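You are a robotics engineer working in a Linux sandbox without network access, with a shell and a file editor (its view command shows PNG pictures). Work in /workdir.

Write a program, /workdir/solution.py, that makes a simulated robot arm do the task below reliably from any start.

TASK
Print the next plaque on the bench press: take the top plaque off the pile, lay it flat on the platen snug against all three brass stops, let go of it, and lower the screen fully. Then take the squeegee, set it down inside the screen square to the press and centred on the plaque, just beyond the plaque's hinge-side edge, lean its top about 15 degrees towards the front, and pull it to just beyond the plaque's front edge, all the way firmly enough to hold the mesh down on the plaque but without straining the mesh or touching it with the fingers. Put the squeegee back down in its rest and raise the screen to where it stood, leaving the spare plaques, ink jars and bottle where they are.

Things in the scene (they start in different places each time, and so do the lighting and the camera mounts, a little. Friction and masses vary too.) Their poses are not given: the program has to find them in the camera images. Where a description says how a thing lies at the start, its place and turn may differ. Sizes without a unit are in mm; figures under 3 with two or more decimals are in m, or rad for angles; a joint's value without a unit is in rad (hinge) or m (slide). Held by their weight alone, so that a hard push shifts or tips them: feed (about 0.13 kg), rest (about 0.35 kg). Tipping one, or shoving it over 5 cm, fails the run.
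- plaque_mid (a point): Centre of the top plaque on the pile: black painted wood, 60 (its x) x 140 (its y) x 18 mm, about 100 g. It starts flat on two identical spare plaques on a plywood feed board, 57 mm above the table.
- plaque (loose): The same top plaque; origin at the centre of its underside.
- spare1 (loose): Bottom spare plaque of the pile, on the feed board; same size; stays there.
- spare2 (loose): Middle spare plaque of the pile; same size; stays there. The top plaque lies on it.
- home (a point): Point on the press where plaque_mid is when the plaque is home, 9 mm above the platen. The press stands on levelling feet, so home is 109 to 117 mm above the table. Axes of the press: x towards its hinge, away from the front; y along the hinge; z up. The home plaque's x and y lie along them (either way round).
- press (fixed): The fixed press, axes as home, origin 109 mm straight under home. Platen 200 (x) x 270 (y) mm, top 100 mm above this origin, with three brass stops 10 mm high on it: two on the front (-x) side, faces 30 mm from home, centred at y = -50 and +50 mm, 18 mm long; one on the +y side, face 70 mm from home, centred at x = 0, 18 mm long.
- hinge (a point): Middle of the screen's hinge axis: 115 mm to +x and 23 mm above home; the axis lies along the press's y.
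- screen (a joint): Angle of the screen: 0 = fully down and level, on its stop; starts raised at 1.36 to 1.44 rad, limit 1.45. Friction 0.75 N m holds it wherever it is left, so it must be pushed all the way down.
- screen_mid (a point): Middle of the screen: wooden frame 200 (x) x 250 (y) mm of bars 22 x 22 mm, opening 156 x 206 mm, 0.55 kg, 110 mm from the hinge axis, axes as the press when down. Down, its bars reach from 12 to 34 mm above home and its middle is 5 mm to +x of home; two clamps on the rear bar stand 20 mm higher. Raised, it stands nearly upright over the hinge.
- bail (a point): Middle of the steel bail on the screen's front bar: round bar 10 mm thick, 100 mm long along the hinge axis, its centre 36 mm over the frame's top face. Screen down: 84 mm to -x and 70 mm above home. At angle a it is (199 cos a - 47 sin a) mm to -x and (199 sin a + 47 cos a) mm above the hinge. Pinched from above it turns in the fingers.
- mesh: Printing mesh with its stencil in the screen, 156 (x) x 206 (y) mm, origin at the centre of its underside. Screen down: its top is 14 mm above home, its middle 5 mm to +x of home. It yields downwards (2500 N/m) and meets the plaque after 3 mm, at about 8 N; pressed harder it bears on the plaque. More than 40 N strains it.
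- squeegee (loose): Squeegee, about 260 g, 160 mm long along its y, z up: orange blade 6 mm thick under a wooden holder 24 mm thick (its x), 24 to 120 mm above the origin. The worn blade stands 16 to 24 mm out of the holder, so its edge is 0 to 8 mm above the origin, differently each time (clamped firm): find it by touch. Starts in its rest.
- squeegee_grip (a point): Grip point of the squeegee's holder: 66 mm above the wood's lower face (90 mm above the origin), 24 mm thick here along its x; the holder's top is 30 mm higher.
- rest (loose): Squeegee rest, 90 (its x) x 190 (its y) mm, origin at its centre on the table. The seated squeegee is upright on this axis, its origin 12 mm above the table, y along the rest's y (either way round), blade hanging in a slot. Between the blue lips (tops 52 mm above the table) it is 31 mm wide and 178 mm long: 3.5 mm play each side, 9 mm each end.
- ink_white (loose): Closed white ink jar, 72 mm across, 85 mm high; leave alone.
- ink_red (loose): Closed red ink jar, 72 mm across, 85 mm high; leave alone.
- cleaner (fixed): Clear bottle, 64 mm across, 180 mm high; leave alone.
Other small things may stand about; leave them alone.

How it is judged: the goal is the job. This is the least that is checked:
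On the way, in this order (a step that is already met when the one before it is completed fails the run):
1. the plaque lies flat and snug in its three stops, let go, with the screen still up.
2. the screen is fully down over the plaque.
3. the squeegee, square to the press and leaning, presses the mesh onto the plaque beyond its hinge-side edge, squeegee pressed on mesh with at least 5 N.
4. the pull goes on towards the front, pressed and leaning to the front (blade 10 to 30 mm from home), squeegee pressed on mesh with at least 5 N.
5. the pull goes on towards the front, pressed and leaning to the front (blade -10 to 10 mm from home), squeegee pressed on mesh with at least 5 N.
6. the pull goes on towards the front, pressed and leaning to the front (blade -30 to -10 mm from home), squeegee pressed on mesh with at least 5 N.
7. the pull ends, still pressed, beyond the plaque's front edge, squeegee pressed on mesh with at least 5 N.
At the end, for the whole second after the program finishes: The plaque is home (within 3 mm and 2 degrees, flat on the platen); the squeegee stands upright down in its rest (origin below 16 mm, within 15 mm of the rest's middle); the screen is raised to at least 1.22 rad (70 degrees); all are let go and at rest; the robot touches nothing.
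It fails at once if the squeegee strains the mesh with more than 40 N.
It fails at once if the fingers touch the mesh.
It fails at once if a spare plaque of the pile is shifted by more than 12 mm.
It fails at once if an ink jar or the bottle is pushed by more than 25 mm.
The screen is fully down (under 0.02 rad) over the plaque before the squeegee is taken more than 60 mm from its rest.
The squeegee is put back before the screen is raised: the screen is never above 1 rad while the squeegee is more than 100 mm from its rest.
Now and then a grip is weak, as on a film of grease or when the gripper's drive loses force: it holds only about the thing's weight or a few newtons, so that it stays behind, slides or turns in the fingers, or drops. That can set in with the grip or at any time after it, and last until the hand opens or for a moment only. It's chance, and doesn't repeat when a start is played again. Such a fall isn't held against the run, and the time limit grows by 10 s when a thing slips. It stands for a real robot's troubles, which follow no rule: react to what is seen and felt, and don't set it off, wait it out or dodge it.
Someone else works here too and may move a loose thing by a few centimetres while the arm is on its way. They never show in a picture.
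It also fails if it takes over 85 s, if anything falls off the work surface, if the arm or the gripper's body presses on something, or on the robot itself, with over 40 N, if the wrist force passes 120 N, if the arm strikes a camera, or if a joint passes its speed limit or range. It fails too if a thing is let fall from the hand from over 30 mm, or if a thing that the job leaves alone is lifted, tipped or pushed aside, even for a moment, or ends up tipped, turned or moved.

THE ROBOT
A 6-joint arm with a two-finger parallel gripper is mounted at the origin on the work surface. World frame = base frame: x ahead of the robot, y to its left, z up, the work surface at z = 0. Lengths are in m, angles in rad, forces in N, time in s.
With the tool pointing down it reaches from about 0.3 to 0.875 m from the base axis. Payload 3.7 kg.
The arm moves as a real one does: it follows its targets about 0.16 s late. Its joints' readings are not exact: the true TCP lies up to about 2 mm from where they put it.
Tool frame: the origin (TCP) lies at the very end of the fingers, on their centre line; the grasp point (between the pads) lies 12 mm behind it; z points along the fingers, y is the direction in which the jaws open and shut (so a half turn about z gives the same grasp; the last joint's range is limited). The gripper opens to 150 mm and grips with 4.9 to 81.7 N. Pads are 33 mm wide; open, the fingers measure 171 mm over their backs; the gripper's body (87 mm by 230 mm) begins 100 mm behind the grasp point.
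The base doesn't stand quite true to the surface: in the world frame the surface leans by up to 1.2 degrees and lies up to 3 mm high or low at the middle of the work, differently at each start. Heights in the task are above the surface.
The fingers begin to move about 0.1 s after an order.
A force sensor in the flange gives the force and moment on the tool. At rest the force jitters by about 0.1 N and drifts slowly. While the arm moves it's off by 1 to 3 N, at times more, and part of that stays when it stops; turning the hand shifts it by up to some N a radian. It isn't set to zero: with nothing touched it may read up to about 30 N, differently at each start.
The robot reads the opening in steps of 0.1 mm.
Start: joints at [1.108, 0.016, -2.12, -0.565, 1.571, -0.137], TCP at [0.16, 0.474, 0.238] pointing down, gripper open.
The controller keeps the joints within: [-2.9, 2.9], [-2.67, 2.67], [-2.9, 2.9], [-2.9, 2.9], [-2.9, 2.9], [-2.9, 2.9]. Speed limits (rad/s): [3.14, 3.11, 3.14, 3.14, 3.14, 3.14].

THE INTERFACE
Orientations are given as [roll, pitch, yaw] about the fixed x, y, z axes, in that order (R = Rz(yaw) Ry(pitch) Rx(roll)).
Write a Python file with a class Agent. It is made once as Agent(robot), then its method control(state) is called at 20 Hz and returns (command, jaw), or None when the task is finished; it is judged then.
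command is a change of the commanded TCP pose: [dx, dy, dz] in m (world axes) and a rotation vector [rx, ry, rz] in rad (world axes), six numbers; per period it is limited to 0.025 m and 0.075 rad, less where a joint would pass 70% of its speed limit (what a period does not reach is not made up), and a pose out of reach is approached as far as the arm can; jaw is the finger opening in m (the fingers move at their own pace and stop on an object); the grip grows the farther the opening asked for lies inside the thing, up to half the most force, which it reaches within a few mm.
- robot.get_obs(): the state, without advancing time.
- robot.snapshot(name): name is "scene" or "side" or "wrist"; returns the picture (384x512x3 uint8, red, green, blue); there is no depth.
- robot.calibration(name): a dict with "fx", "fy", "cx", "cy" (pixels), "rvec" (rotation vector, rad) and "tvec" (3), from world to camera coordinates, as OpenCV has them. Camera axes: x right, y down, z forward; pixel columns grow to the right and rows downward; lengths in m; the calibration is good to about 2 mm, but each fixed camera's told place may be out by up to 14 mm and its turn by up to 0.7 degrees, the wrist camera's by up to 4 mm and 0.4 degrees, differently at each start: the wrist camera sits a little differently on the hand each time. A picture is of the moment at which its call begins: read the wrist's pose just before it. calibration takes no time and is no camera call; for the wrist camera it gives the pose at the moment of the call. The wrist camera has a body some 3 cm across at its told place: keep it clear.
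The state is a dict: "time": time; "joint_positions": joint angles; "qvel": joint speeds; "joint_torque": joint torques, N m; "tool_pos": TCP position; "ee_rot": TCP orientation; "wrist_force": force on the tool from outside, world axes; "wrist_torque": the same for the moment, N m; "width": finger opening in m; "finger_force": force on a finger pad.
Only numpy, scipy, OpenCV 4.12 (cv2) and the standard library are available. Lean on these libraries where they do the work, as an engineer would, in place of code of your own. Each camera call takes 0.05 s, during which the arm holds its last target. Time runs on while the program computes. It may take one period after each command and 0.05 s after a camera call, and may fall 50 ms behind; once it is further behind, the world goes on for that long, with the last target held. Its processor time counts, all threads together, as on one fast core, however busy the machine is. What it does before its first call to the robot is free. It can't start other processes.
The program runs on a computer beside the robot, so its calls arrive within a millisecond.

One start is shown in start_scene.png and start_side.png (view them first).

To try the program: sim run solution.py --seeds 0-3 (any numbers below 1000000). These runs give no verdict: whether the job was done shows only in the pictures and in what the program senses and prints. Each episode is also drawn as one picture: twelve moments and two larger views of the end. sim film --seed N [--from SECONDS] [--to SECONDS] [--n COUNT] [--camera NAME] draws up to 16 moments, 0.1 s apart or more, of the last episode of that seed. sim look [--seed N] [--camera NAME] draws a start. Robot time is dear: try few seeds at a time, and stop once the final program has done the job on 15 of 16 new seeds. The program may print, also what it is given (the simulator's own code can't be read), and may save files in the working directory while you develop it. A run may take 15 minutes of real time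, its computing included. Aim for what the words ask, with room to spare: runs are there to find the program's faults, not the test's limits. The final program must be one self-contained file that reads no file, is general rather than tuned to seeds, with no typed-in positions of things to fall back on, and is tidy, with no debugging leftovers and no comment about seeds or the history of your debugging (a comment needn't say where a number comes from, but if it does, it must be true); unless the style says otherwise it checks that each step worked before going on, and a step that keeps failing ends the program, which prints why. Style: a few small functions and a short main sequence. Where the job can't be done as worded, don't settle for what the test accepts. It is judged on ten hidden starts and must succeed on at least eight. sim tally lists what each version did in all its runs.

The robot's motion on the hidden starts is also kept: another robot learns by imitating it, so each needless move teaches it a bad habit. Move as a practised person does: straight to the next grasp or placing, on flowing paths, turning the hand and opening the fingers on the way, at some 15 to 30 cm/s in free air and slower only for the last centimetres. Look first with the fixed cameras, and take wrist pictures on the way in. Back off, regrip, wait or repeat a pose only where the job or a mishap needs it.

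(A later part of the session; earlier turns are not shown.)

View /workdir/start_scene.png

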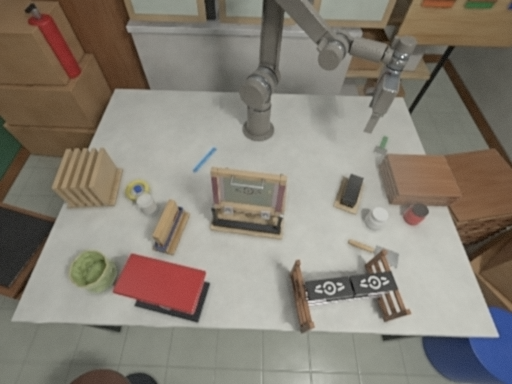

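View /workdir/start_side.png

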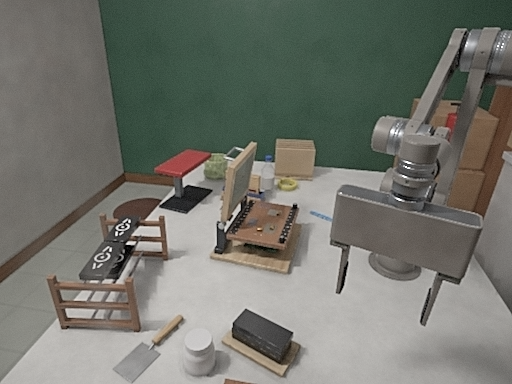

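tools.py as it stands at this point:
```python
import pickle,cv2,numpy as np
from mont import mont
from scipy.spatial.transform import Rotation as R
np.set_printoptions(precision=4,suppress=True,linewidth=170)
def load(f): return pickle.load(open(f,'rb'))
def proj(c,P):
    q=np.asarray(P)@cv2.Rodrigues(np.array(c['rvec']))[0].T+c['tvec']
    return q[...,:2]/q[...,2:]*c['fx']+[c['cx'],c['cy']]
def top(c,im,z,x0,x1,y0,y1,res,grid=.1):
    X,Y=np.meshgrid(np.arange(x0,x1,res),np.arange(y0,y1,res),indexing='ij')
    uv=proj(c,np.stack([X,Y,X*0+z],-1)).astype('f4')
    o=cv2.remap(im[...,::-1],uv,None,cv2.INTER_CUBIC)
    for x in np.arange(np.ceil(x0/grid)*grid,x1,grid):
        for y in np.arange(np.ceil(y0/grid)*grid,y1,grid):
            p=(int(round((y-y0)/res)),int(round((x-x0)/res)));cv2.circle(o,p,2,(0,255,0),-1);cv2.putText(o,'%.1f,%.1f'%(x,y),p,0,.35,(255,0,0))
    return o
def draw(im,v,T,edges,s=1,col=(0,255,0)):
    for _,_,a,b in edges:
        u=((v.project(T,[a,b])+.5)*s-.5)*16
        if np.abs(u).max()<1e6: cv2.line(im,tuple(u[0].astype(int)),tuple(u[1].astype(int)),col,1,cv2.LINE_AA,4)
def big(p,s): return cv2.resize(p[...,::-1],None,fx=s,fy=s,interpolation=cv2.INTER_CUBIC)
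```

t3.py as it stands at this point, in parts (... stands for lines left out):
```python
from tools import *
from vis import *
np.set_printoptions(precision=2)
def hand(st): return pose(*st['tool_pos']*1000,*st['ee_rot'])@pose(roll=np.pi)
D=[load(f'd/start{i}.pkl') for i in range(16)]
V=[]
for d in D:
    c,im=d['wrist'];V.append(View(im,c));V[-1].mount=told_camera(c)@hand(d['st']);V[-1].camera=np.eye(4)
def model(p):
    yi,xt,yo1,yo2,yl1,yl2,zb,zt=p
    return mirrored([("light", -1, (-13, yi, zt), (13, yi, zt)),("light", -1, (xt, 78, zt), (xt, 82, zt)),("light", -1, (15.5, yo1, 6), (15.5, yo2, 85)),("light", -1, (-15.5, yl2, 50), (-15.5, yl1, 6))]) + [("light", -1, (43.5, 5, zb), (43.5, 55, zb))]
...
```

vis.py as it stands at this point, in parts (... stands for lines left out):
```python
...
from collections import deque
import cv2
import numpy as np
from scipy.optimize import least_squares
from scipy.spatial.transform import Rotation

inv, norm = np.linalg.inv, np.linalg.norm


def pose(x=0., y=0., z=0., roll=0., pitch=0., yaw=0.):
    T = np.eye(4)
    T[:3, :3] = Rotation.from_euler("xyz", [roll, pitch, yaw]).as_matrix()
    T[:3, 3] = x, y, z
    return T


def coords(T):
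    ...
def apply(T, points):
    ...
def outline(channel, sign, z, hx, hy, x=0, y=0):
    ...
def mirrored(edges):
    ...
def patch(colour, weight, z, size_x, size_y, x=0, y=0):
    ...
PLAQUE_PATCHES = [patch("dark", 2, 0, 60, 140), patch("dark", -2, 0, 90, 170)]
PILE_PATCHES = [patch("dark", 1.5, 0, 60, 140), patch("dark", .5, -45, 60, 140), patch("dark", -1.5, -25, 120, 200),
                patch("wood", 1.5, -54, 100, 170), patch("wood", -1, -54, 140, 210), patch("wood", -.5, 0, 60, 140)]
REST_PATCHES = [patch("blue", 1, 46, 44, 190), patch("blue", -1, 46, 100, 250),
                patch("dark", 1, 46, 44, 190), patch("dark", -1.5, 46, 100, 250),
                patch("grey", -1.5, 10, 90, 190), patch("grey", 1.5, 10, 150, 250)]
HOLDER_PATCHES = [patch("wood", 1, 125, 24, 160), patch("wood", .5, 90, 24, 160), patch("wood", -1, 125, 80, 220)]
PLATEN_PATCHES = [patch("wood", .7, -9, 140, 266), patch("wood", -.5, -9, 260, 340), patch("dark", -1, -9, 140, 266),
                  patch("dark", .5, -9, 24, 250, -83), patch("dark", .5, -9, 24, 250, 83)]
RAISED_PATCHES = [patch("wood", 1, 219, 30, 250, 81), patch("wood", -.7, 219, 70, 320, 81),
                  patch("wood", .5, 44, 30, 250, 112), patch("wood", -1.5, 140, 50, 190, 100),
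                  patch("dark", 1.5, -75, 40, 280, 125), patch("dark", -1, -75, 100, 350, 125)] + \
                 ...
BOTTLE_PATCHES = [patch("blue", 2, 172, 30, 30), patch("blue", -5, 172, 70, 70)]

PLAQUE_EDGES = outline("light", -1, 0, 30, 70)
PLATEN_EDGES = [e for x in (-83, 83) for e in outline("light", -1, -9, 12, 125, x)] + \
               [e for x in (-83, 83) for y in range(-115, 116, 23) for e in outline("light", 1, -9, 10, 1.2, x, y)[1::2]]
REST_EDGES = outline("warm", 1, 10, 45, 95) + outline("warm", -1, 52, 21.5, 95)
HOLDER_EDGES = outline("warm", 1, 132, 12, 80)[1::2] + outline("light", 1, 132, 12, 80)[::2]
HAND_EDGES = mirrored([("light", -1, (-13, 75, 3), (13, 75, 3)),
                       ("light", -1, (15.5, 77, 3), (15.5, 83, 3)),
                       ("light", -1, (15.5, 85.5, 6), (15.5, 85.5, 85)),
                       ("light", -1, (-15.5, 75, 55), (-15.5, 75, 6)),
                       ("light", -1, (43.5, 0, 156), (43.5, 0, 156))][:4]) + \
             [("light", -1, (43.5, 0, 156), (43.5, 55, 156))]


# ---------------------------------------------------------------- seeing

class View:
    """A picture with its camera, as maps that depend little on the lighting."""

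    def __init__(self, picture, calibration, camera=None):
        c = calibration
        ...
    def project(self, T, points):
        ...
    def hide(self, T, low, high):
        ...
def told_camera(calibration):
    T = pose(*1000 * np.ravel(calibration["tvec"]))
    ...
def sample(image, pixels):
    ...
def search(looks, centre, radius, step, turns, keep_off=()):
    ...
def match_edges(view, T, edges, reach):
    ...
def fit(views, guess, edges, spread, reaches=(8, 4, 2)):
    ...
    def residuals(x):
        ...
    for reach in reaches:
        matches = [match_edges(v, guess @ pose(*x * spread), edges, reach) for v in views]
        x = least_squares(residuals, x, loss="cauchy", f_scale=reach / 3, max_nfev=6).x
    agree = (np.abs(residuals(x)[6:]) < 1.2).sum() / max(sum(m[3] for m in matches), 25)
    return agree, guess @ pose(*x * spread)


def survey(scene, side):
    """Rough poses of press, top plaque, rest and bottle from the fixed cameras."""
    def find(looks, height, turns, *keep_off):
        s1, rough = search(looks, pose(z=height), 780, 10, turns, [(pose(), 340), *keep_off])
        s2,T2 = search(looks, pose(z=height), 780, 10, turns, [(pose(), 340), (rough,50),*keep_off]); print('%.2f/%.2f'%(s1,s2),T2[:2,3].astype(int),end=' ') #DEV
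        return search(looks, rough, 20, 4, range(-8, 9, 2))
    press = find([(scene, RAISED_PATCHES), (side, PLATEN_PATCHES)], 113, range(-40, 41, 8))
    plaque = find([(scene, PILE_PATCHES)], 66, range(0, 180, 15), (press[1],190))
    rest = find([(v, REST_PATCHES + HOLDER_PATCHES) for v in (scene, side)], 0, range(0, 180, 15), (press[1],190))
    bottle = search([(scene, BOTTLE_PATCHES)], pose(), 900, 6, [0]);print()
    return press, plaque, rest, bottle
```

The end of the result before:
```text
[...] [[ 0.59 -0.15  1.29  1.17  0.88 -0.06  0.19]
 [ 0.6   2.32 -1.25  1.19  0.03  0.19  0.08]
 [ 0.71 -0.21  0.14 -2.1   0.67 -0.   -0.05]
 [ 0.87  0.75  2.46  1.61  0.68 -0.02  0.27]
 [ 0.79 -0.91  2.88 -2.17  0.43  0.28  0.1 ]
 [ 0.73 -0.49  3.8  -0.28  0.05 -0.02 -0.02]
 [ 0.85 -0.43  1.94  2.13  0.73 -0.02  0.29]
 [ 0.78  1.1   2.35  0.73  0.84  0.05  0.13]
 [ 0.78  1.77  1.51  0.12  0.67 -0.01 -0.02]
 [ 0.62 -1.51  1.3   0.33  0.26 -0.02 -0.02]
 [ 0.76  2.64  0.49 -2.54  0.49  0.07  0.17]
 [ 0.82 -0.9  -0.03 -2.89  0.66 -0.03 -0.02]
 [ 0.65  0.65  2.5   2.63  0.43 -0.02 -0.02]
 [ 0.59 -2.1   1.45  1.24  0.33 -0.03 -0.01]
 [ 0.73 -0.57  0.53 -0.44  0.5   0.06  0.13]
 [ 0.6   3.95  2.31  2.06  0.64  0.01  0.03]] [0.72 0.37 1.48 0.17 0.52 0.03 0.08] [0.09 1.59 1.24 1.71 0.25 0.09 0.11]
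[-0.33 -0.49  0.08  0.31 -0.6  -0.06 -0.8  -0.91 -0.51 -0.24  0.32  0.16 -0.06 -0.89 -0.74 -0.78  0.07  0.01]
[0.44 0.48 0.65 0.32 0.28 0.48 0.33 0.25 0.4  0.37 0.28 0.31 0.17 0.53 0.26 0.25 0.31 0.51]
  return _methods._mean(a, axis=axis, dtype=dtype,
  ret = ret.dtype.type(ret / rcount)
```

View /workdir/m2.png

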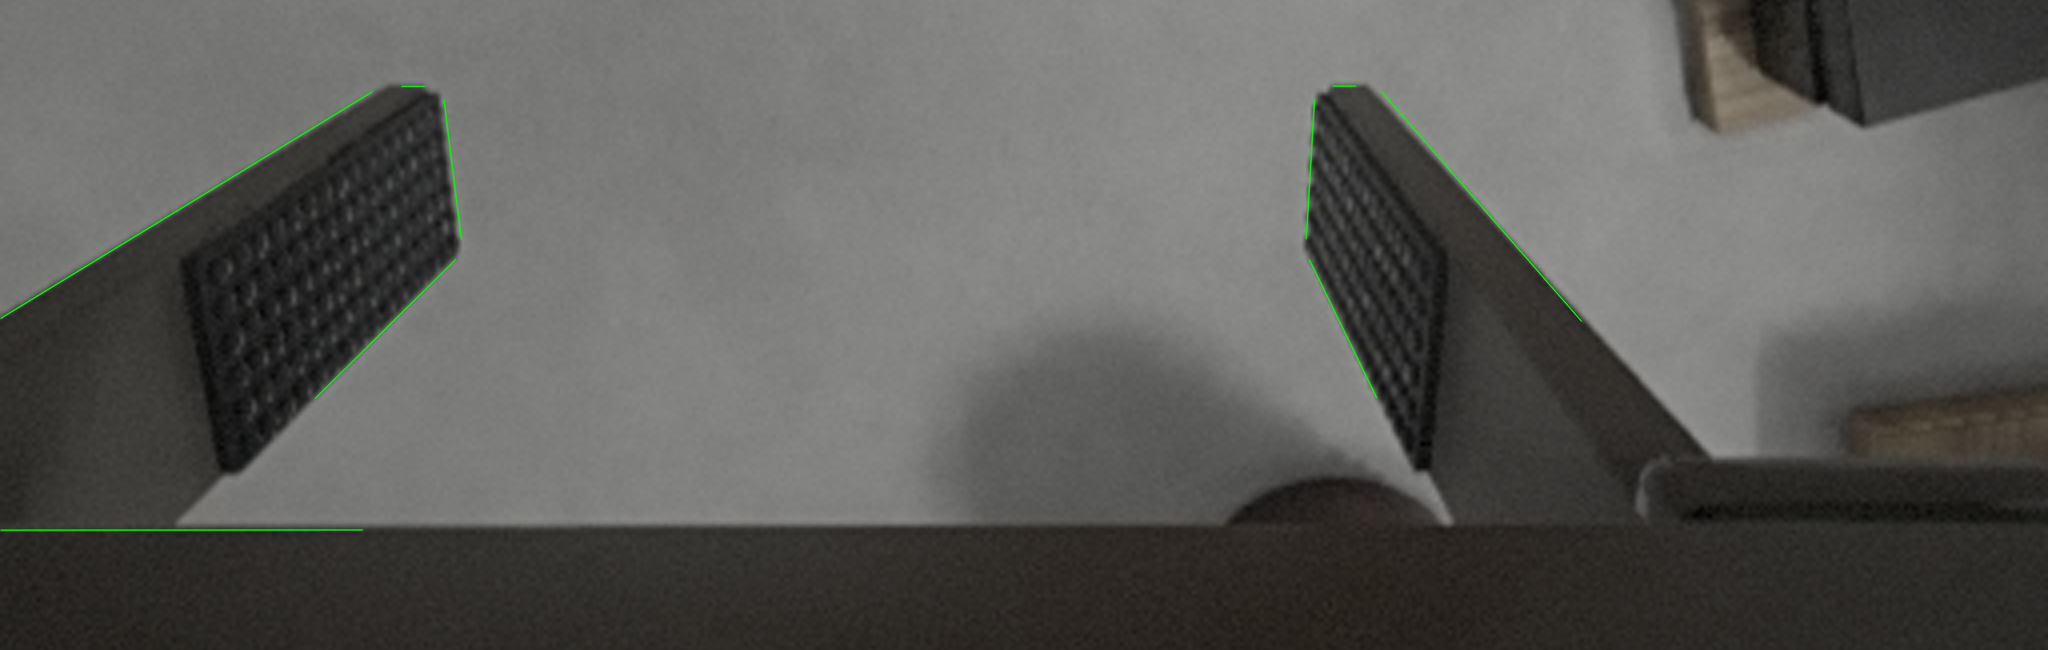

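```bash
cd /workdir; sed -i 's/pose(z=height), 780/pose(200, 0, height), 620/' vis.py
cat > t3.py <<'E'
from tools import *
from vis import *
np.set_printoptions(precision=2)
def hand(st): return pose(*st['tool_pos']*1000,*st['ee_rot'])@pose(roll=np.pi)
D=[load(f'd/start{i}.pkl') for i in range(16)]
V=[]
for d in D:
    c,im=d['wrist'];V.append(View(im,c));V[-1].mount=told_camera(c)@hand(d['st']);V[-1].camera=np.eye(4)
def model(p):
    yi,xt,yo1,yo2,yl1,yl2,zb,xo,xl=p;zt=1
    return mirrored([("light", -1, (-13, yi, zt), (13, yi, zt)),("light", -1, (xt, 79, zt), (xt, 83, zt)),("light", -1, (xo, yo1, 6), (xo, yo2, 80)),("light", -1, (-xl, yl2, 60), (-xl, yl1, 6))]) + [("light", -1, (43.5, -30, zb), (43.5, 12, zb))]
p=np.array([75.5,15.5,85.5,85.5,75,75,156,15.5,15.5]);sp=np.array([2,2,2,.003,.003,.003]);X=np.zeros((16,6))
for reach in (16,8,4,2,2):
    E=model(p);M=[]
    for v,x in zip(V,X):
        T=pose(*x*sp)@v.mount;m=[]
        for k,e in enumerate(E):
            P,seen,n,_=match_edges(v,T,[e],reach);a,b=np.array(e[2]),np.array(e[3]);m.append((np.full(len(P),k),(P-a)@(b-a)/norm(b-a)**2,seen,n))
        M.append([np.concatenate(c) for c in zip(*m)])
    def res(z):
        E=model(z[:9]);A=np.array([e[2] for e in E]);B=np.array([e[3] for e in E]);r=[z[9:]*.4]
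        for v,x,(k,u,seen,n) in zip(V,z[9:].reshape(-1,6),M):
            r.append(((v.project(pose(*x*sp)@v.mount,A[k]+u[:,None]*(B-A)[k])-seen)*n).sum(1))
        return np.concatenate(r)
    s=least_squares(res,np.r_[p,X.ravel()],loss='soft_l1',f_scale=reach/4,max_nfev=15);p=s.x[:9];X=s.x[9:].reshape(-1,6)
    print(p,np.median(abs(s.fun)))
Y=X*sp*[1,1,1,57.3,57.3,57.3];print(Y,Y.mean(0),Y.std(0))
S=[1,1,1,57.3,57.3,57.3]
o=[]
for sd,pr,pl,rs in((2,pose(553,-26,113,yaw=-.15),pose(515,-305,66,yaw=1.26),pose(520,300,0,yaw=1.4)),(8,pose(500,35,113,yaw=.12),pose(485,280,66,yaw=1.7),None)):
    mount=pose(*X[sd]*sp)@V[sd].mount
    for k,(st,c,im) in enumerate(load(f'd/w{sd}.pkl')):
        H=hand(st);v=View(im,c,mount@inv(H));w=st['width']*500
        v.hide(H,(-18,w-2,-2),(18,w+13,115));v.hide(H,(-18,-w-13,-2),(18,-w+2,115));v.free[305:]=0
        I=big(im,1.5);ok=0
        for nm,g,pa,E,spr in(('press',pr,PLATEN_PATCHES,PLATEN_EDGES,[20,20,5,.02,.02,.2]),('pile',pl,PILE_PATCHES,PLAQUE_EDGES,[20,20,5,.003,.003,.2]),('rest',rs,REST_PATCHES+HOLDER_PATCHES,REST_EDGES+HOLDER_EDGES,[20,20,5,.003,.003,.2])):
            if g is None: continue
            u=v.project(g,[0,0,0])
            if not(60<u[0]<450 and 20<u[1]<290): continue
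            sc,T0=search([(v,pa)],g,50,4,range(-12,13,3));a,T=fit([v],T0,E,spr)
            print(sd,k,nm,'%.2f %.2f'%(sc,a),coords(T)*S,coords(inv(T)@T0)[[0,1]]);draw(I,v,T,E,1.5);ok=1
        if ok:o.append(I[:500,100:700])
mont(o[:12],3,'m1.png')
E
python3 t3.py
```

View /workdir/m1.png

```text
[ 76.    15.19  83.25  87.26  76.3   76.17 152.26  15.41  15.39] 0.5687761386224954
[ 76.17  14.64  84.28  87.39  76.38  76.36 153.67  14.87  16.21] 0.2617387021004694
[ 76.26  14.47  85.19  87.34  76.62  76.58 154.35  14.5   16.89] 0.10316643984480922
[ 76.21  14.77  85.37  87.42  76.67  76.66 154.15  14.56  16.88] 0.07875784161244663
[ 76.22  14.78  85.35  87.39  76.64  76.63 154.18  14.55  16.86] 0.07573111109496075
[[ 0.47  1.27 -0.01 -0.12 -0.15 -0.37]
 [-3.29  1.02  0.3  -0.04 -0.08 -0.2 ]
 [-0.28  1.76  1.77 -0.09  0.12  0.14]
 [-0.44 -0.42 -1.5  -0.04 -0.1  -0.13]
 [-0.75 -0.95  2.23  0.3   0.   -0.27]
 [ 0.3  -3.81  1.25  0.    0.02  0.09]
 [ 0.53 -0.21 -2.42 -0.18 -0.07 -0.23]
 [-1.8  -0.25 -0.58 -0.11  0.06 -0.15]
 [-2.09  0.62 -0.18  0.    0.1   0.18]
 [ 0.71  0.31 -0.83  0.25  0.08 -0.06]
 [-3.25  1.31  2.36  0.05 -0.06 -0.22]
 [ 0.02  1.98  2.72 -0.06  0.21  0.04]
 [-0.86 -1.09 -2.83  0.   -0.06  0.01]
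 [ 1.14  0.25 -1.44  0.12  0.14  0.06]
 [ 0.11  1.27  0.16  0.05 -0.04 -0.13]
 [-4.04 -0.86 -2.28 -0.2  -0.12 -0.03]] [-0.85  0.14 -0.08 -0.01  0.   -0.08] [1.54 1.39 1.72 0.13 0.1  0.15]
2 0 rest 1.74 0.41 [518.16 303.14   1.71   0.    -0.3   77.39] [-2.66  1.51]
2 1 rest 1.61 0.45 [517.97 303.44   1.76   0.03  -0.82  77.31] [1.07 1.26]
2 2 press 0.91 0.82 [542.47 -25.36 114.1    0.49   0.11  -9.33] [2.5  0.97]
2 2 rest 1.22 0.35 [516.85 300.87  -0.2   -0.02   1.23  77.41] [-0.15  0.73]
2 3 press 0.93 0.87 [542.33 -24.82 114.69   0.66  -0.01  -9.3 ] [2.72 0.44]
2 4 press 0.72 0.95 [542.1  -24.85 115.13   0.82   0.01  -9.28] [-1.06  0.45]
2 5 press 0.89 0.80 [542.81 -24.8  114.     0.54   0.08  -9.29] [6.25 0.41]
2 5 pile 1.60 0.75 [ 499.66 -333.73   51.91   -0.     -0.04   72.74] [12.08  2.06]
2 6 press 0.87 0.74 [543.22 -24.75 113.99   0.2    0.36  -9.29] [5.86 0.29]
2 6 pile 1.60 0.81 [ 499.38 -331.86   52.01   -0.01   -0.02   71.96] [6.35 1.37]
2 6 rest 1.19 0.28 [515.15 299.35  -0.49   0.01   2.29  77.53] [ 1.89 -0.6 ]
2 7 press 0.90 0.28 [544.95 -16.58 123.25  -7.72  -4.2   -4.75] [-3.38  1.41]
2 8 press 0.65 0.53 [539.52 -50.3  119.19  -0.53   0.47  -9.07] [-2.2  -5.92]
2 8 pile 1.60 0.90 [ 500.87 -329.49   54.35    0.     -0.     72.07] [-0.35 -1.96]
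2 9 pile 1.58 0.90 [ 500.09 -329.14   57.11    0.01   -0.01   71.56] [-0.46  1.18]
2 10 pile 1.48 0.87 [ 500.03 -329.06   57.74    0.01   -0.02   71.65] [-0.53  1.1 ]
8 0 pile 1.48 0.79 [452.57 293.66  66.09   0.    -0.    95.83] [-0.09  0.72]
8 1 pile 1.29 0.79 [451.64 292.9   64.75   0.    -0.    95.81] [ 0.57 -0.29]
8 2 pile 1.60 0.79 [451.19 293.26  64.72  -0.01   0.    96.03] [ 0.16 -0.7 ]
8 3 press 0.97 0.83 [500.19  46.64 110.86  -0.17   0.68   6.71] [2.38 4.46]
8 3 pile 1.54 0.89 [449.99 293.41  63.58   0.     0.    95.37] [-1.77 -1.05]
8 4 press 0.98 0.86 [500.14  46.83 111.24   0.02   0.59   6.7 ] [2.42 0.28]
8 5 press 0.87 0.90 [500.03  46.94 111.72  -0.09   0.63   6.71] [ 2.54 -3.84]
```

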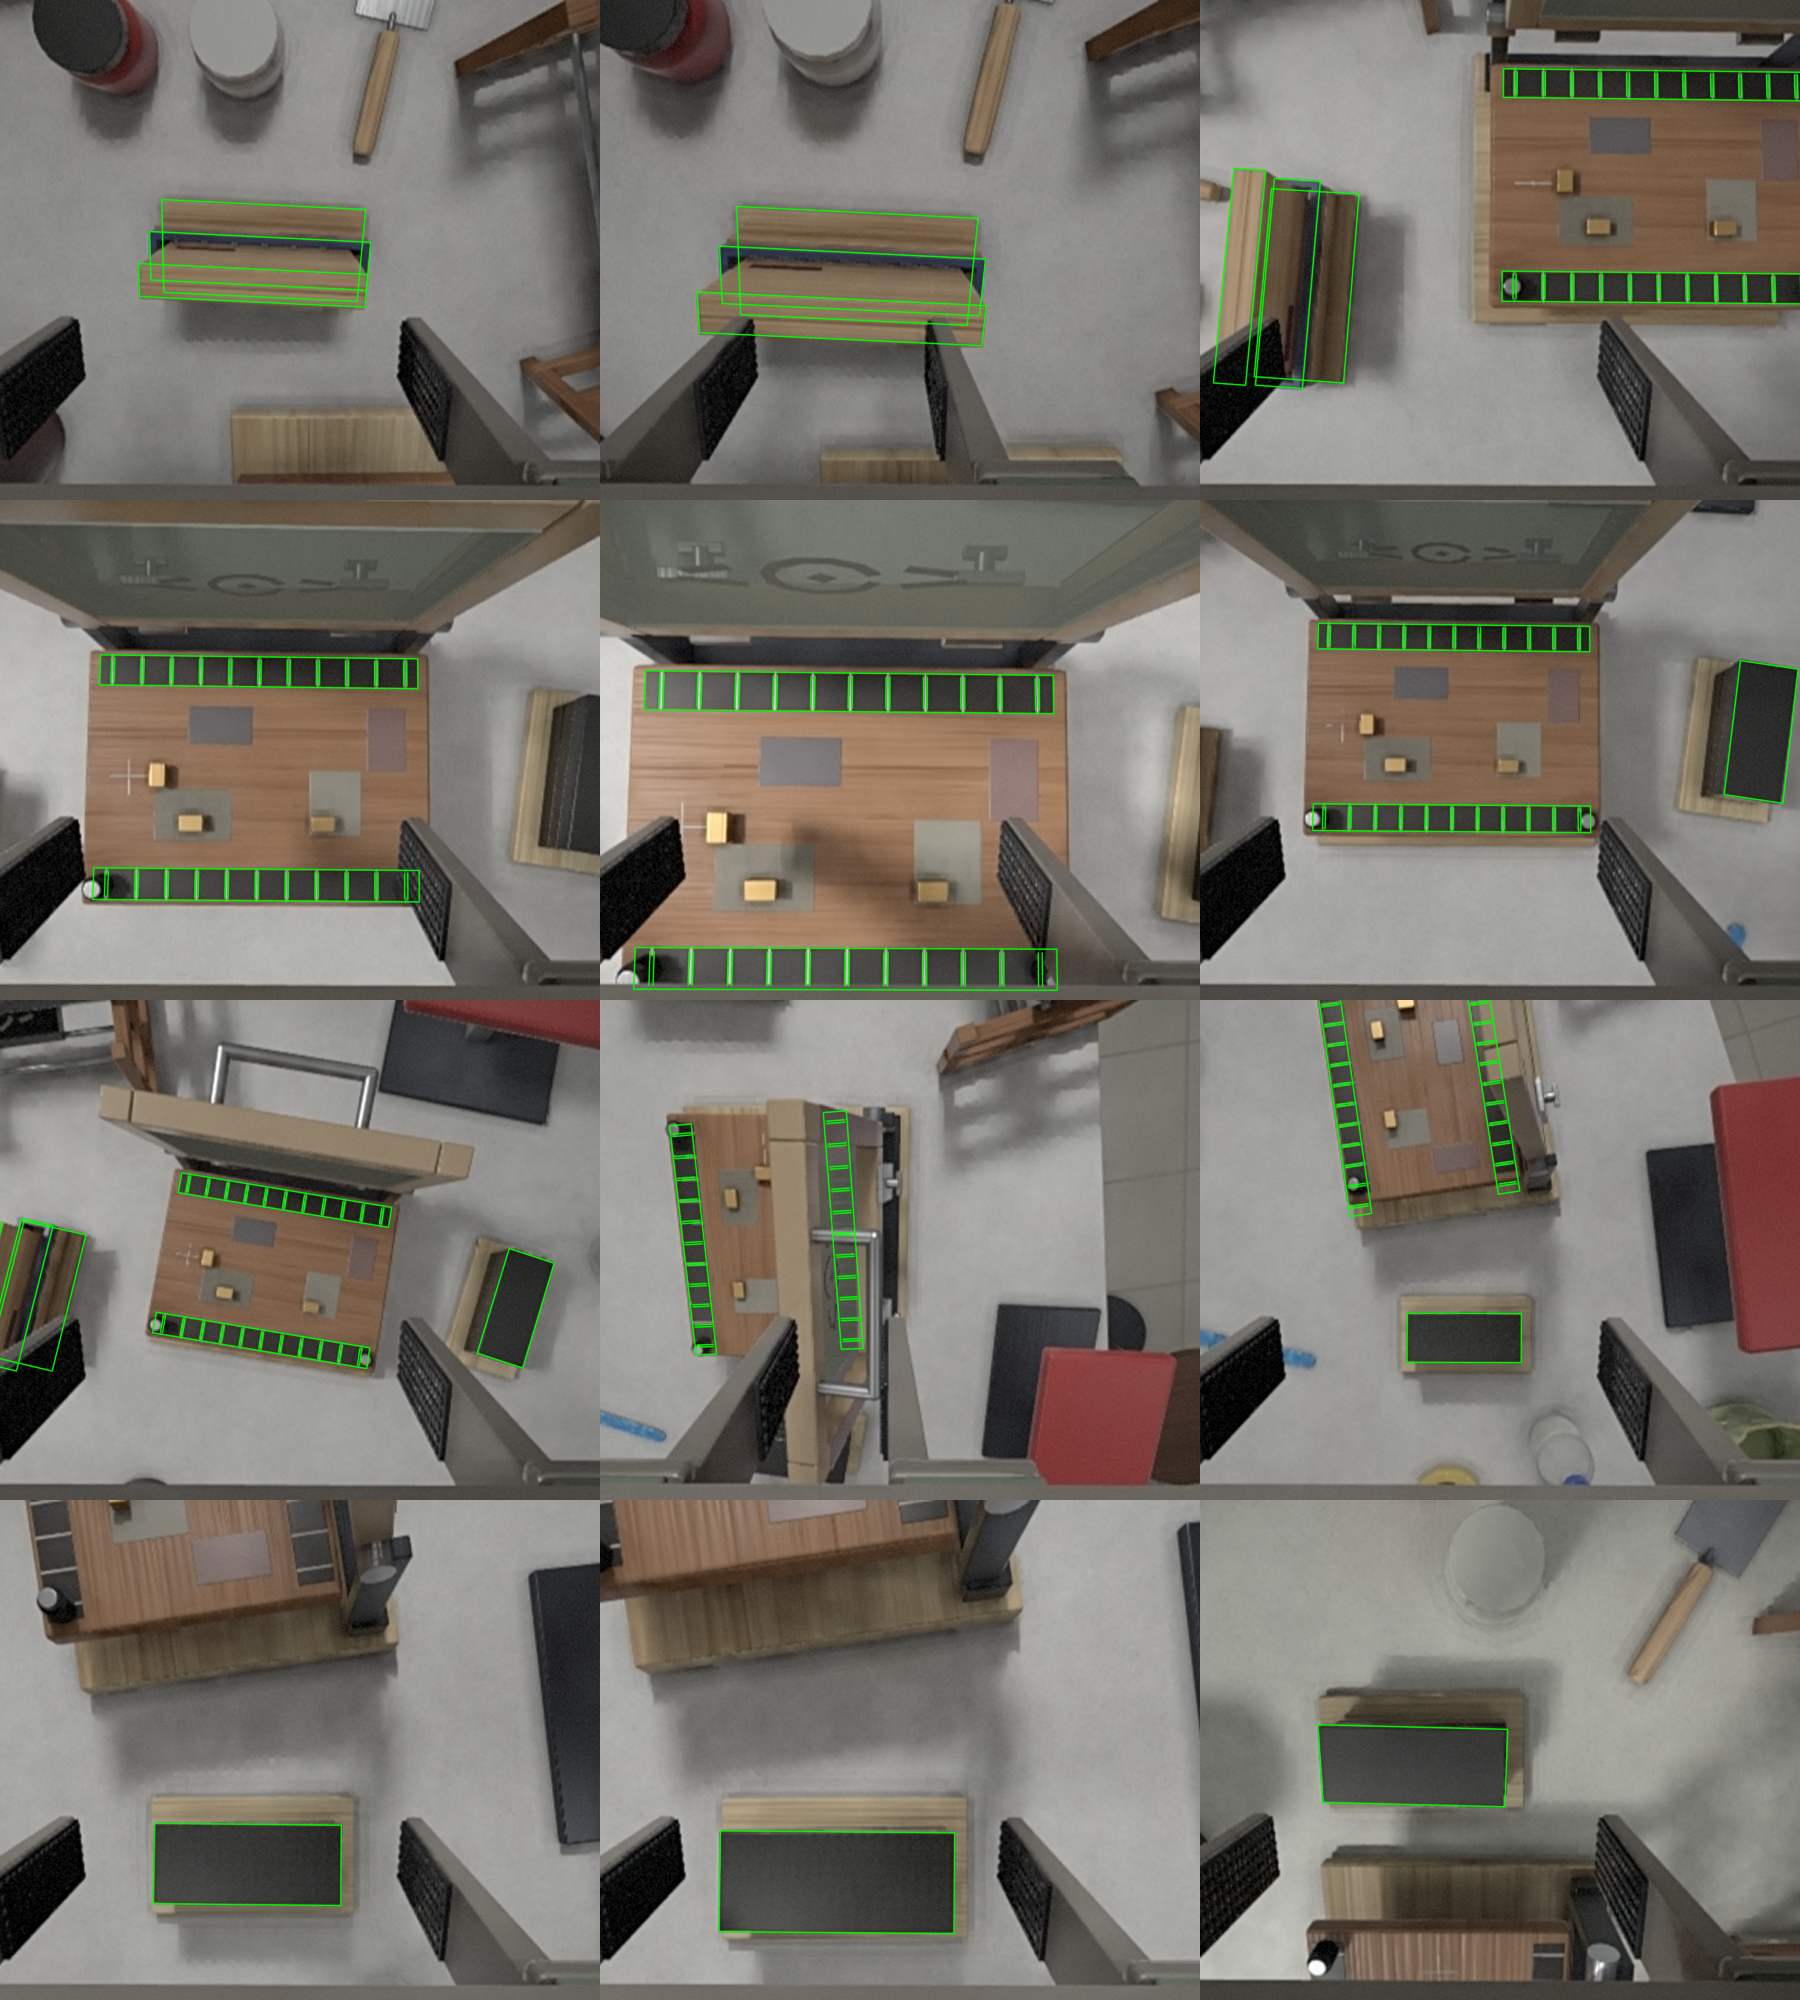

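```bash
cd /workdir; python3 - <<'E'
s=open('vis.py').read()
a=s.index('HAND_EDGES =');b=s.index('# ---------------------------------------------------------------- seeing')
s=s[:a]+'''HAND_EDGES = mirrored([("light", -1, (-13, 76.2, 1), (13, 76.2, 1)),
                       ("light", -1, (14.8, 79, 1), (14.8, 83, 1)),
                       ("light", -1, (14.55, 85.35, 6), (14.55, 87.4, 80)),
                       ("light", -1, (-16.85, 76.6, 60), (-16.85, 76.6, 6))]) + \\
             [("light", -1, (43.5, -30, 154.2), (43.5, 12, 154.2))]


'''+s[b:]
a=s.index('def survey(')
s=s[:a]+'''def survey(scene, side):
    """Rough poses of press, top plaque, rest and bottle from the fixed cameras."""
    def find(name, least, looks, height, turns, *keep_off):
        rough = search(looks, pose(200, 0, height), 620, 10, turns, [(pose(), 340), *keep_off])[1]
        score, found = search(looks, rough, 20, 4, range(-8, 9, 2))
        check(score > least, f"cannot see the {name}")
        return found

    press = find("press", 1.5, [(scene, RAISED_PATCHES), (side, PLATEN_PATCHES)], 113, range(-40, 41, 8))
    plaque = find("pile", .6, [(scene, PILE_PATCHES)], 66, range(0, 180, 15), (press, 190))
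    rest = find("squeegee", 1.4, [(v, REST_PATCHES + HOLDER_PATCHES) for v in (scene, side)], 0,
                range(0, 180, 15), (press, 190))
    return press, plaque, rest, search([(scene, BOTTLE_PATCHES)], pose(300), 700, 6, [0])[1]
'''
s=s.replace('''def pose(x=0.''','''class Failure(Exception):
    """A step that cannot be completed."""


def check(ok, why):
    if not ok:
        raise Failure(why)


def pose(x=0.''',1)
open('vis.py','w').write(s)
E
cat > arm.py <<'E'


# ---------------------------------------------------------------- moving and feeling

PERIOD = .05


class Arm:
    """The hand follows a moving average of a goal, so successive moves blend into one path.
    Methods that take time are generators which yield once per period."""

    def __init__(self, robot):
        self.robot = robot
        self.wrenches = deque(maxlen=4)
        self.sense(robot.get_obs())
        self.jaw = 150.
        self.sent = self.hand
        self.trim = np.zeros(6)
        self.hold(self.hand)
        self.wanted = deque([coords(self.hand)] * 4, maxlen=4)
        self.mount = told_camera(robot.calibration("wrist")) @ self.hand

    def sense(self, state):
        self.time, self.width, self.squeeze = state["time"], 1000 * state["width"], state["finger_force"]
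        self.hand = pose(*1000 * np.asarray(state["tool_pos"]), *state["ee_rot"]) @ pose(roll=np.pi)
        self.wrench = np.r_[state["wrist_force"], state["wrist_torque"]]
        self.wrenches.append(self.wrench)

    def command(self):
        """The step from the last commanded pose towards the wanted one."""
        target = pose(*self.wanted[-1] + self.trim)
        shift = (target - self.sent)[:3, 3]
        turn = Rotation.from_matrix(target[:3, :3] @ self.sent[:3, :3].T).as_rotvec()
        scale = 1 / max(1, norm(shift) / 19, norm(turn) / .07)
        sent = pose(*self.sent[:3, 3] + scale * shift)
        sent[:3, :3] = Rotation.from_rotvec(scale * turn).as_matrix() @ self.sent[:3, :3]
        self.sent = sent
        return scale * np.r_[shift / 1000, turn], self.jaw / 1000

    def hold(self, T):
        self.goal, self.trail = T, deque([coords(T)] * 6, maxlen=6)

    def step(self, goal=None, free=False):
        """One period. In slow free motion the trim learns the arm's sag."""
        if goal is not None:
            self.goal = goal
        moved = self.wanted[-1] - self.wanted[0]
        if free and norm(moved[:3]) < 10 and norm(moved[3:]) < .02:
            self.trim += .2 * (.8 * self.wanted[0] + .2 * self.wanted[1] - coords(self.hand))
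        self.trail.append(coords(self.goal))
        self.wanted.append(np.mean(self.trail, axis=0))
        yield

    def wait(self, periods, free=False):
        for _ in range(periods):
            yield from self.step(free=free)

    def go(self, target, speed=250, free=True):
        """Run the goal to a pose, or to the pose that a function returns from moment to moment."""
        while True:
            here = coords(self.goal)
            way = coords(target() if callable(target) else target) - here
            periods = max(norm(way[:3]) / speed, norm(way[3:]) / 1.2) / PERIOD
            yield from self.step(pose(*here + way / max(periods, 1)), free)
            if periods <= 1:
                return

    def tare(self):
        return np.mean(self.wrenches, axis=0)

    def view(self, name="wrist"):
        self.sense(self.robot.get_obs())
        calibration, picture = self.robot.calibration(name), self.robot.snapshot(name)
        if name != "wrist":
            return View(picture, calibration)
        view, half = View(picture, calibration, self.mount @ inv(self.hand)), self.width / 2
        view.hide(self.hand, (0, -115, 108), (46, 115, 156))
        for s in (-1, 1):
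            view.hide(self.hand, (-18, s * (half - 1), -1), (18, s * (half + 13), 112))
        return view
E
cat > p3_.py <<'E'
import pickle
np.set_printoptions(precision=2,suppress=True,linewidth=170)
class Agent:
    def __init__(s,r): s.a=Arm(r); s.g=s.main(s.a); s.log=[]
    def control(s,st):
        s.a.sense(st)
        if next(s.g,1): pickle.dump(np.array(s.log),open('d/p3.pkl','wb'));return
        c=s.a.command(); s.log.append(np.r_[st['time'],coords(s.a.sent),coords(s.a.hand),s.a.wrench,s.a.jaw,s.a.width,s.a.squeeze,s.a.trim]); return c
    def main(s,a):
        press=survey(a.view('scene'),a.view('side'))[0]
        v=a.view();v.free[:]=1;v.camera=np.eye(4)
        E=[(c,g,apply(a.mount,p),apply(a.mount,q)) for c,g,p,q in HAND_EDGES]
        ag,T=fit([v],pose(),E,[5,5,5,.007,.007,.007],(16,6,2,2));a.mount=T@a.mount;print(ag,coords(T))
        at=lambda x,y,z:press@pose(x,y,z,pitch=-np.radians(17))
        yield from a.go(at(-60,200,130));yield from a.go(at(-20,0,70));yield from a.wait(10,True)
        v=a.view();ag,press=fit([v],search([(v,PLATEN_PATCHES)],press,60,4,range(-12,13,3))[1],PLATEN_EDGES,[20,20,5,.02,.02,.2]);print(ag,coords(press))
        yield from a.go(at(0,0,12),80);yield from a.wait(10,True)
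        v=a.view();ag,press=fit([v],press,PLATEN_EDGES,[20,20,5,.02,.02,.2]);print(ag,coords(press))
        a.jaw=0;yield from a.wait(30,True)
        print(a.robot.get_obs()['joint_positions'])
        for p,d,sp in(((0,0,5),(0,0,-1),10),((10,45,0),(0,1,0),20),((-3,-50,0),(-1,0,0),10)):
            yield from a.go(at(*p),80);yield from a.wait(10,True);z=a.tare();d=press[:3,:3]@d
            for k in range(60):
                f=-(a.wrench-z)[:3]@d
                if f>1.5:print('  ',coords(inv(press)@a.hand)[:3],coords(inv(press)@a.sent)[:3],a.wrench-z)
                if f>12:break
                a.hold(pose(*d*sp*PERIOD)@a.goal);yield from a.step()
            for k in range(6):
                yield from a.step();print(' h',coords(inv(press)@a.hand)[:3],a.wrench-z)
            yield from a.go(at(*p),80)
E
cat vis.py arm.py p3_.py > p3.py; sim run p3.py --seeds 11; sim run p3.py --seeds 2; python3 - <<'E'
from tools import *
L=load('d/p3.pkl');np.set_printoptions(precision=2)
print(L[:110,[0,1,2,3,7,8,9,13,14,15,19,20,21,22,23,24]][::2])
n=38;u=np.diff(L[:n,1:4],axis=0);y=np.diff(L[:n,7:10],axis=0)
A=np.stack([np.vstack([np.zeros((k,3)),u[:len(u)-k]]).ravel() for k in range(1,8)],1);print(np.linalg.lstsq(A,y.ravel())[0])
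E
```

```text
seed 11: ran (16.02 s, 0.12 s of it while the program computed)
  peaks (forces smoothed over 0.04 s; joint_speed as a share of its limit): {'wrist_N': 36.25, 'joint_speed': 0.24}
  printed:
    1.0 [ 0.03  1.95  2.69 -0.    0.    0.  ]
    0.8679245283018868 [424.88  84.03 111.18  -0.01   0.    -0.19]
    0.9528301886792453 [424.99  84.31 111.99  -0.01   0.01  -0.19]
    [ 0.09  0.41 -2.78 -1.9   1.48  0.27]
       [-0.22 -0.49 -7.85] [ -0.45  -1.02 -10.22] [-0.91 -0.24  3.64 -0.05  0.11 -0.02]
       [-0.1  -0.46 -8.  ] [ -0.45  -1.02 -10.72] [-6.7  -0.21 11.11 -0.2   1.08 -0.1 ]
       [-0.08 -0.44 -8.1 ] [ -0.45  -1.02 -11.22] [-10.1   -0.14  16.7   -0.28   1.56  -0.14]
     h [-0.04 -0.44 -8.17] [-13.7   -0.72  22.39  -0.37   2.13  -0.18]
     h [-0.01 -0.43 -8.23] [-16.82  -0.67  27.61  -0.47   2.58  -0.22]
     h [-0.   -0.44 -8.26] [-18.08  -0.62  30.63  -0.48   2.78  -0.26]
     h [-0.   -0.42 -8.27] [-18.3   -0.75  31.18  -0.52   2.87  -0.26]
     h [ 0.   -0.43 -8.26] [-18.56  -0.69  31.13  -0.52   2.89  -0.26]
     h [-0.01 -0.43 -8.25] [-18.56  -0.76  30.83  -0.51   2.9   -0.26]
       [10.12 59.68 -0.71] [ 9.97 62.36 -1.33] [-0.18 -2.63 -0.08 -0.69  0.26 -0.17]
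       [10.16 59.75 -0.83] [ 9.97 63.36 -1.33] [-3.67 -5.75  3.56 -1.49  0.82 -0.37]
       [10.19 59.83 -0.84] [ 9.97 64.36 -1.33] [-5.92 -9.35  5.96 -2.4   1.31 -0.6 ]
       [10.2  59.91 -0.87] [ 9.97 65.36 -1.33] [ -9.09 -13.28   8.6   -3.25   1.81  -0.83]
     h [10.27 59.95 -0.87] [-11.91 -17.16  11.82  -4.1    2.33  -1.05]
     h [10.28 60.03 -0.9 ] [-14.1  -19.48  14.34  -4.78   2.75  -1.24]
     h [10.27 60.06 -0.91] [-15.09 -21.48  14.6   -5.15   2.88  -1.34]
     h [10.28 60.05 -0.9 ] [-15.64 -22.02  15.21  -5.32   2.96  -1.4 ]
     h [10.28 60.05 -0.9 ] [-15.66 -22.27  16.01  -5.4    3.03  -1.41]
     h [10.29 60.06 -0.9 ] [-15.98 -22.5   16.18  -5.43   3.07  -1.42]
       [-12.51 -52.37   0.09] [-14.29 -52.86  -0.69] [ 3.05 -0.2  -1.88 -0.05 -0.62  0.01]
       [-12.62 -52.38   0.24] [-14.79 -52.86  -0.69] [ 6.26 -0.79 -3.09 -0.13 -1.19  0.01]
       [-12.73 -52.4    0.32] [-15.29 -52.86  -0.69] [ 8.28 -1.15 -4.65 -0.23 -1.7   0.02]
       [-12.79 -52.37   0.34] [-15.79 -52.86  -0.69] [10.21 -1.77 -5.64 -0.33 -2.07  0.  ]
       [-12.78 -52.37   0.38] [-16.29 -52.86  -0.69] [10.15 -2.01 -6.65 -0.4  -2.08 -0.01]
       [-12.84 -52.34   0.58] [-16.79 -52.86  -0.69] [ 8.5  -2.23 -4.6  -0.47 -1.75 -0.03]
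       [-12.94 -52.34   0.74] [-17.29 -52.86  -0.69] [11.87 -2.64 -7.1  -0.6  -2.41 -0.04]
     h [-13.08 -52.33   0.87] [13.95 -3.14 -8.04 -0.71 -2.85 -0.04]
     h [-13.17 -52.3    1.05] [13.72 -3.38 -8.44 -0.77 -2.85 -0.04]
     h [-13.22 -52.29   1.22] [12.65 -3.47 -7.65 -0.78 -2.67 -0.07]
     h [-13.22 -52.2    1.49] [ 6.43 -2.41 -1.09 -0.59 -1.57 -0.08]
     h [-13.32 -52.13   1.63] [ 4.79 -1.7   3.63 -0.52 -1.32 -0.06]
     h [-13.42 -52.09   1.73] [ 5.04 -2.29  3.16 -0.54 -1.33 -0.06]
seed 11 drawn, picture: /workdir/pics/film_36_11.png
1 run
seed 2: ran (16.18 s, 0.13 s of it while the program computed)
  peaks (forces smoothed over 0.04 s; joint_speed as a share of its limit): {'wrist_N': 31.75, 'joint_speed': 0.18}
  printed:
    0.9655172413793104 [-0.29  1.75  1.74 -0.    0.    0.  ]
    0.9056603773584906 [542.05 -24.89 115.11   0.01  -0.    -0.16]
    0.9528301886792453 [542.04 -24.93 115.6    0.02   0.    -0.16]
    [-0.18  0.45 -2.47 -1.65  1.59 -0.01]
       [ 0.09  0.1  -6.43] [-0.26 -0.43 -9.01] [-5.85  0.19  6.76  0.08  0.91 -0.  ]
       [ 0.15  0.11 -6.57] [-0.26 -0.43 -9.51] [-10.86   0.34  13.48   0.09   1.73  -0.02]
     h [ 0.21  0.12 -6.62] [-14.36   0.78  18.17   0.15   2.37  -0.01]
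     h [ 0.22  0.12 -6.7 ] [-17.42   1.08  22.4    0.22   2.92  -0.01]
     h [ 0.25  0.1  -6.71] [-19.33   1.5   24.54   0.24   3.17  -0.01]
     h [ 0.26  0.11 -6.71] [-19.63   1.38  24.57   0.25   3.27  -0.03]
     h [ 0.25  0.11 -6.71] [-19.89   1.13  24.81   0.25   3.29  -0.03]
     h [ 0.26  0.11 -6.71] [-19.63   1.25  24.74   0.25   3.3   -0.03]
       [10.29 59.66 -0.27] [10.05 62.44 -1.06] [-1.14 -3.89  0.83 -0.83  0.24 -0.21]
       [10.32 59.72 -0.27] [10.05 63.44 -1.06] [-3.8  -6.62  2.56 -1.43  0.69 -0.36]
       [10.33 59.76 -0.28] [10.05 64.44 -1.06] [-5.3  -9.5   3.82 -2.15  1.06 -0.53]
       [10.36 59.79 -0.26] [10.05 65.44 -1.06] [ -6.8  -12.06   5.09  -2.78   1.42  -0.69]
     h [10.35 59.84 -0.27] [ -8.77 -15.21   6.5   -3.42   1.8   -0.86]
     h [10.35 59.87 -0.28] [-10.47 -17.06   7.96  -3.93   2.13  -1.  ]
     h [10.36 59.88 -0.28] [-11.25 -18.09   8.54  -4.22   2.28  -1.06]
     h [10.36 59.91 -0.27] [-11.72 -18.56   9.11  -4.34   2.39  -1.1 ]
     h [10.38 59.89 -0.27] [-12.33 -18.49   9.21  -4.37   2.43  -1.11]
     h [10.37 59.89 -0.27] [-12.42 -18.41   9.8   -4.38   2.46  -1.12]
       [-12.   -52.51  -0.2 ] [-13.92 -52.95  -1.01] [ 6.34 -1.   -3.65 -0.21 -1.17 -0.03]
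       [-12.11 -52.52   0.05] [-14.42 -52.95  -1.01] [ 8.03 -0.62 -4.12 -0.24 -1.52 -0.03]
       [-12.26 -52.5    0.26] [-14.92 -52.95  -1.01] [11.33 -1.79 -6.13 -0.37 -2.21 -0.06]
       [-12.39 -52.48   0.47] [-15.42 -52.95  -1.01] [13.91 -2.3  -7.88 -0.48 -2.79 -0.08]
     h [-12.49 -52.52   0.72] [16.82 -2.75 -9.24 -0.6  -3.43 -0.1 ]
     h [-12.6  -52.51   0.92] [ 18.96  -2.99 -10.95  -0.67  -3.89  -0.11]
     h [-12.66 -52.52   1.04] [ 19.98  -2.8  -11.16  -0.7   -4.08  -0.11]
     h [-12.69 -52.52   1.11] [ 20.76  -3.1  -11.23  -0.7   -4.18  -0.1 ]
     h [-12.68 -52.48   1.15] [ 21.76  -3.26 -12.42  -0.75  -4.36  -0.12]
     h [-12.7  -52.51   1.13] [ 21.73  -3.18 -12.5   -0.74  -4.39  -0.12]
seed 2 drawn, picture: /workdir/pics/film_37_2.png
1 run
[[  0.   161.38 471.92 237.79 159.76 473.21 237.76  -0.35  -1.97  -8.7  150.   150.04   0.    -0.     0.     0.  ]
 [  0.38 169.54 465.44 237.91 159.84 473.18 237.76  -0.82  -1.81  -8.35 150.   150.04   0.    -0.     0.     0.  ]
 [  0.48 184.22 453.79 238.13 162.52 471.42 237.79  -0.77  -0.82  -8.71 150.   150.04   0.    -0.     0.     0.  ]
 [  0.58 203.81 438.26 238.43 170.78 465.11 238.06  -0.3   -0.96  -8.36 150.   150.04   0.    -0.     0.     0.  ]
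 [  0.68 223.39 422.72 238.73 185.21 453.76 238.41  -0.26  -1.31  -7.82 150.   150.04   0.    -0.     0.     0.  ]
 [  0.78 242.98 407.18 239.03 203.41 439.33 238.74  -1.59  -3.09  -7.77 150.   150.04   0.    -0.     0.     0.  ]
 [  0.88 262.56 391.65 239.32 222.68 424.04 239.11   0.91  -2.86  -7.51 150.   150.04   0.    -0.     0.     0.  ]
 [  0.98 282.15 376.11 239.62 242.02 408.67 239.44  -1.4   -2.05  -6.69 150.   150.04   0.    -0.     0.     0.  ]
 [  1.08 301.73 360.57 239.92 261.62 393.16 239.78  -0.53  -3.86  -8.78 150.   150.04   0.    -0.     0.     0.  ]
 [  1.18 321.31 345.04 240.22 281.15 377.63 240.08  -2.47  -3.83  -9.43 150.   150.04   0.    -0.     0.     0.  ]
 [  1.28 340.9  329.5  240.51 300.71 362.1  240.38  -1.12  -4.73  -8.75 150.   150.04   0.    -0.     0.     0.  ]
 [  1.38 360.48 313.97 240.81 320.25 346.57 241.05  -0.97  -3.31 -10.59 150.   150.04   0.    -0.     0.     0.  ]
 [  1.48 380.07 298.43 241.11 339.89 331.11 242.08  -0.29  -3.21 -10.49 150.   150.04   0.    -0.     0.     0.  ]
 [  1.58 399.65 282.89 241.41 359.43 315.56 242.46  -1.77  -1.4   -8.63 150.   150.04   0.    -0.     0.     0.  ]
 [  1.68 419.23 267.36 241.7  378.97 300.   242.74  -1.63  -3.2   -9.62 150.   150.04   0.    -0.     0.     0.  ]
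 [  1.78 438.82 251.82 242.   398.44 284.4  242.94  -1.52  -2.23  -9.48 150.   150.04   0.    -0.     0.     0.  ]
 [  1.88 458.4  236.29 242.3  417.36 268.54 242.47  -1.68  -2.96  -7.45 150.   150.04   0.    -0.     0.     0.  ]
 [  1.98 477.99 220.75 242.59 436.85 252.98 242.72  -3.04  -2.1   -9.3  150.   150.04   0.    -0.     0.     0.  ]
 [  2.08 493.55 206.5  242.24 456.44 237.45 243.11  -1.66  -2.71  -8.85 150.   150.04   0.    -0.     0.     0.  ]
 [  2.18 503.04 189.45 239.44 475.21 222.37 243.29  -1.13  -0.32  -8.64 150.   150.04   0.    -0.     0.     0.  ]
 [  2.28 506.46 169.6  234.18 490.52 207.36 242.61  -0.11  -2.69  -8.68 150.   150.04   0.    -0.     0.     0.  ]
 [  2.38 507.85 145.66 227.13 500.96 190.54 240.48  -2.9   -2.31  -8.28 150.   150.04   0.    -0.     0.     0.  ]
 [  2.48 509.23 121.72 220.07 505.94 170.28 235.78  -2.08  -2.27  -8.53 150.   150.04   0.    -0.     0.     0.  ]
 [  2.58 510.62  97.77 213.02 508.02 147.29 229.18  -2.4   -2.06  -8.23 150.   150.04   0.    -0.     0.     0.  ]
 [  2.68 512.    73.83 205.96 509.55 123.46 222.2   -3.23  -2.67  -8.65 150.   150.04   0.    -0.     0.     0.  ]
 [  2.78 513.39  49.88 198.9  511.01  99.52 215.24  -2.15  -1.77 -10.42 150.   150.04   0.    -0.     0.     0.  ]
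 [  2.88 514.77  25.94 191.85 512.44  75.6  208.24  -3.44  -1.58  -9.14 150.   150.04   0.    -0.     0.     0.  ]
 [  2.98 515.81   7.95 186.55 513.78  51.67 201.16  -1.89  -2.9   -8.59 150.   150.04   0.    -0.     0.     0.  ]
 [  3.08 516.39  -2.06 183.6  514.91  28.81 194.26  -1.62  -3.08  -8.88 150.   150.04   0.    -0.     0.     0.  ]
 [  3.18 516.51  -4.09 183.   515.61  10.88 188.7   -1.6   -4.08  -8.3  150.   150.04   0.    -0.     0.     0.  ]
 [  3.28 516.65  -5.38 182.16 516.08   0.49 185.45  -1.64  -3.71  -9.31 150.   150.04   0.     0.14  -1.29  -0.84]
 [  3.38 516.66  -6.05 181.55 516.64  -3.01 184.38  -1.71  -3.02  -8.25 150.   150.04   0.     0.15  -1.96  -1.45]
 [  3.48 516.76  -6.33 180.62 516.97  -4.17 183.72  -1.79  -2.6   -8.27 150.   150.04   0.    -0.02  -2.03  -1.81]
 [  3.63 517.88  -7.11 177.83 516.99  -4.93 182.63  -1.72  -2.87  -7.93 150.   150.04   0.    -0.2   -1.73  -1.73]
 [  3.73 520.    -8.63 172.89 517.47  -5.45 181.67  -2.26  -3.21  -7.86 150.   150.04   0.    -0.44  -1.31  -1.5 ]
 [  3.83 522.97 -10.84 166.11 518.68  -6.43 178.92  -2.87  -2.34  -7.27 150.   150.04   0.    -0.61  -0.94  -1.39]
 [  3.93 526.11 -13.42 159.22 520.68  -8.06 173.78  -1.78  -2.4   -7.55 150.   150.04   0.    -0.61  -0.94  -1.39]
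 [  4.03 529.25 -16.01 152.34 522.99 -10.23 166.73  -0.86  -3.4   -8.96 150.   150.04   0.    -0.61  -0.94  -1.39]
 [  4.13 532.4  -18.59 145.45 525.51 -12.71 159.28  -2.82  -3.28  -8.18 150.   150.04   0.    -0.61  -0.94  -1.39]
 [  4.23 535.54 -21.17 138.56 528.8  -15.34 152.54  -2.63  -2.5   -7.93 150.   150.04   0.    -0.61  -0.94  -1.39]
 [  4.33 538.48 -23.59 132.11 532.25 -18.   146.05  -0.91  -2.74  -8.6  150.   150.04   0.    -0.61  -0.94  -1.39]
 [  4.43 540.43 -25.19 127.83 535.49 -20.56 139.39  -2.34  -2.6   -8.22 150.   150.04   0.    -0.61  -0.94  -1.39]
 [  4.53 541.78 -25.93 125.77 538.16 -22.82 133.17  -3.2   -2.66  -7.69 150.   150.04   0.    -0.17  -0.94  -1.47]
 [  4.63 542.26 -25.96 125.66 540.17 -24.42 128.85  -2.07  -2.94  -8.1  150.   150.04   0.     0.25  -0.92  -1.45]
 [  4.73 542.5  -25.89 125.78 541.5  -25.19 126.86  -1.41  -3.01  -7.9  150.   150.04   0.     0.49  -0.85  -1.33]
 [  4.83 542.45 -25.78 125.95 542.31 -25.36 126.69  -1.47  -2.67  -8.39 150.   150.04   0.     0.44  -0.74  -1.15]
 [  4.98 542.19 -25.64 126.02 542.76 -25.39 127.04  -1.91  -3.08  -8.9    0.   150.04   0.     0.18  -0.6   -1.09]
 [  5.08 541.88 -25.5  126.04 542.78 -25.39 127.05  -1.84  -3.02  -8.57   0.   146.17   0.    -0.13  -0.46  -1.06]
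 [  5.18 541.58 -25.36 126.07 542.77 -25.38 127.05  -1.86  -2.93  -8.68   0.   130.82   0.    -0.43  -0.32  -1.04]
 [  5.28 541.35 -25.24 126.19 542.47 -25.33 126.65  -2.02  -3.    -8.22   0.   113.39   0.    -0.66  -0.2   -0.92]
 [  5.38 541.24 -25.14 126.39 542.22 -25.3  126.66  -2.17  -2.86  -8.73   0.    95.81   0.    -0.76  -0.1   -0.71]
 [  5.48 541.19 -25.07 126.46 542.13 -25.18 127.05  -2.31  -2.38  -8.5    0.    78.08   0.    -0.82  -0.03  -0.65]
 [  5.58 541.18 -25.07 126.39 541.96 -24.97 127.33  -2.66  -2.5   -8.     0.    60.34   0.    -0.82  -0.03  -0.71]
 [  5.68 541.28 -25.16 126.3  541.71 -24.77 127.31  -2.07  -3.17  -8.38   0.    42.61   0.    -0.73  -0.12  -0.81]
 [  5.78 541.45 -25.31 126.26 541.54 -24.65 127.19  -2.25  -2.75  -7.95   0.    24.88   0.    -0.56  -0.27  -0.85]]
[0.01 0.18 0.26 0.22 0.16 0.08 0.08]
```

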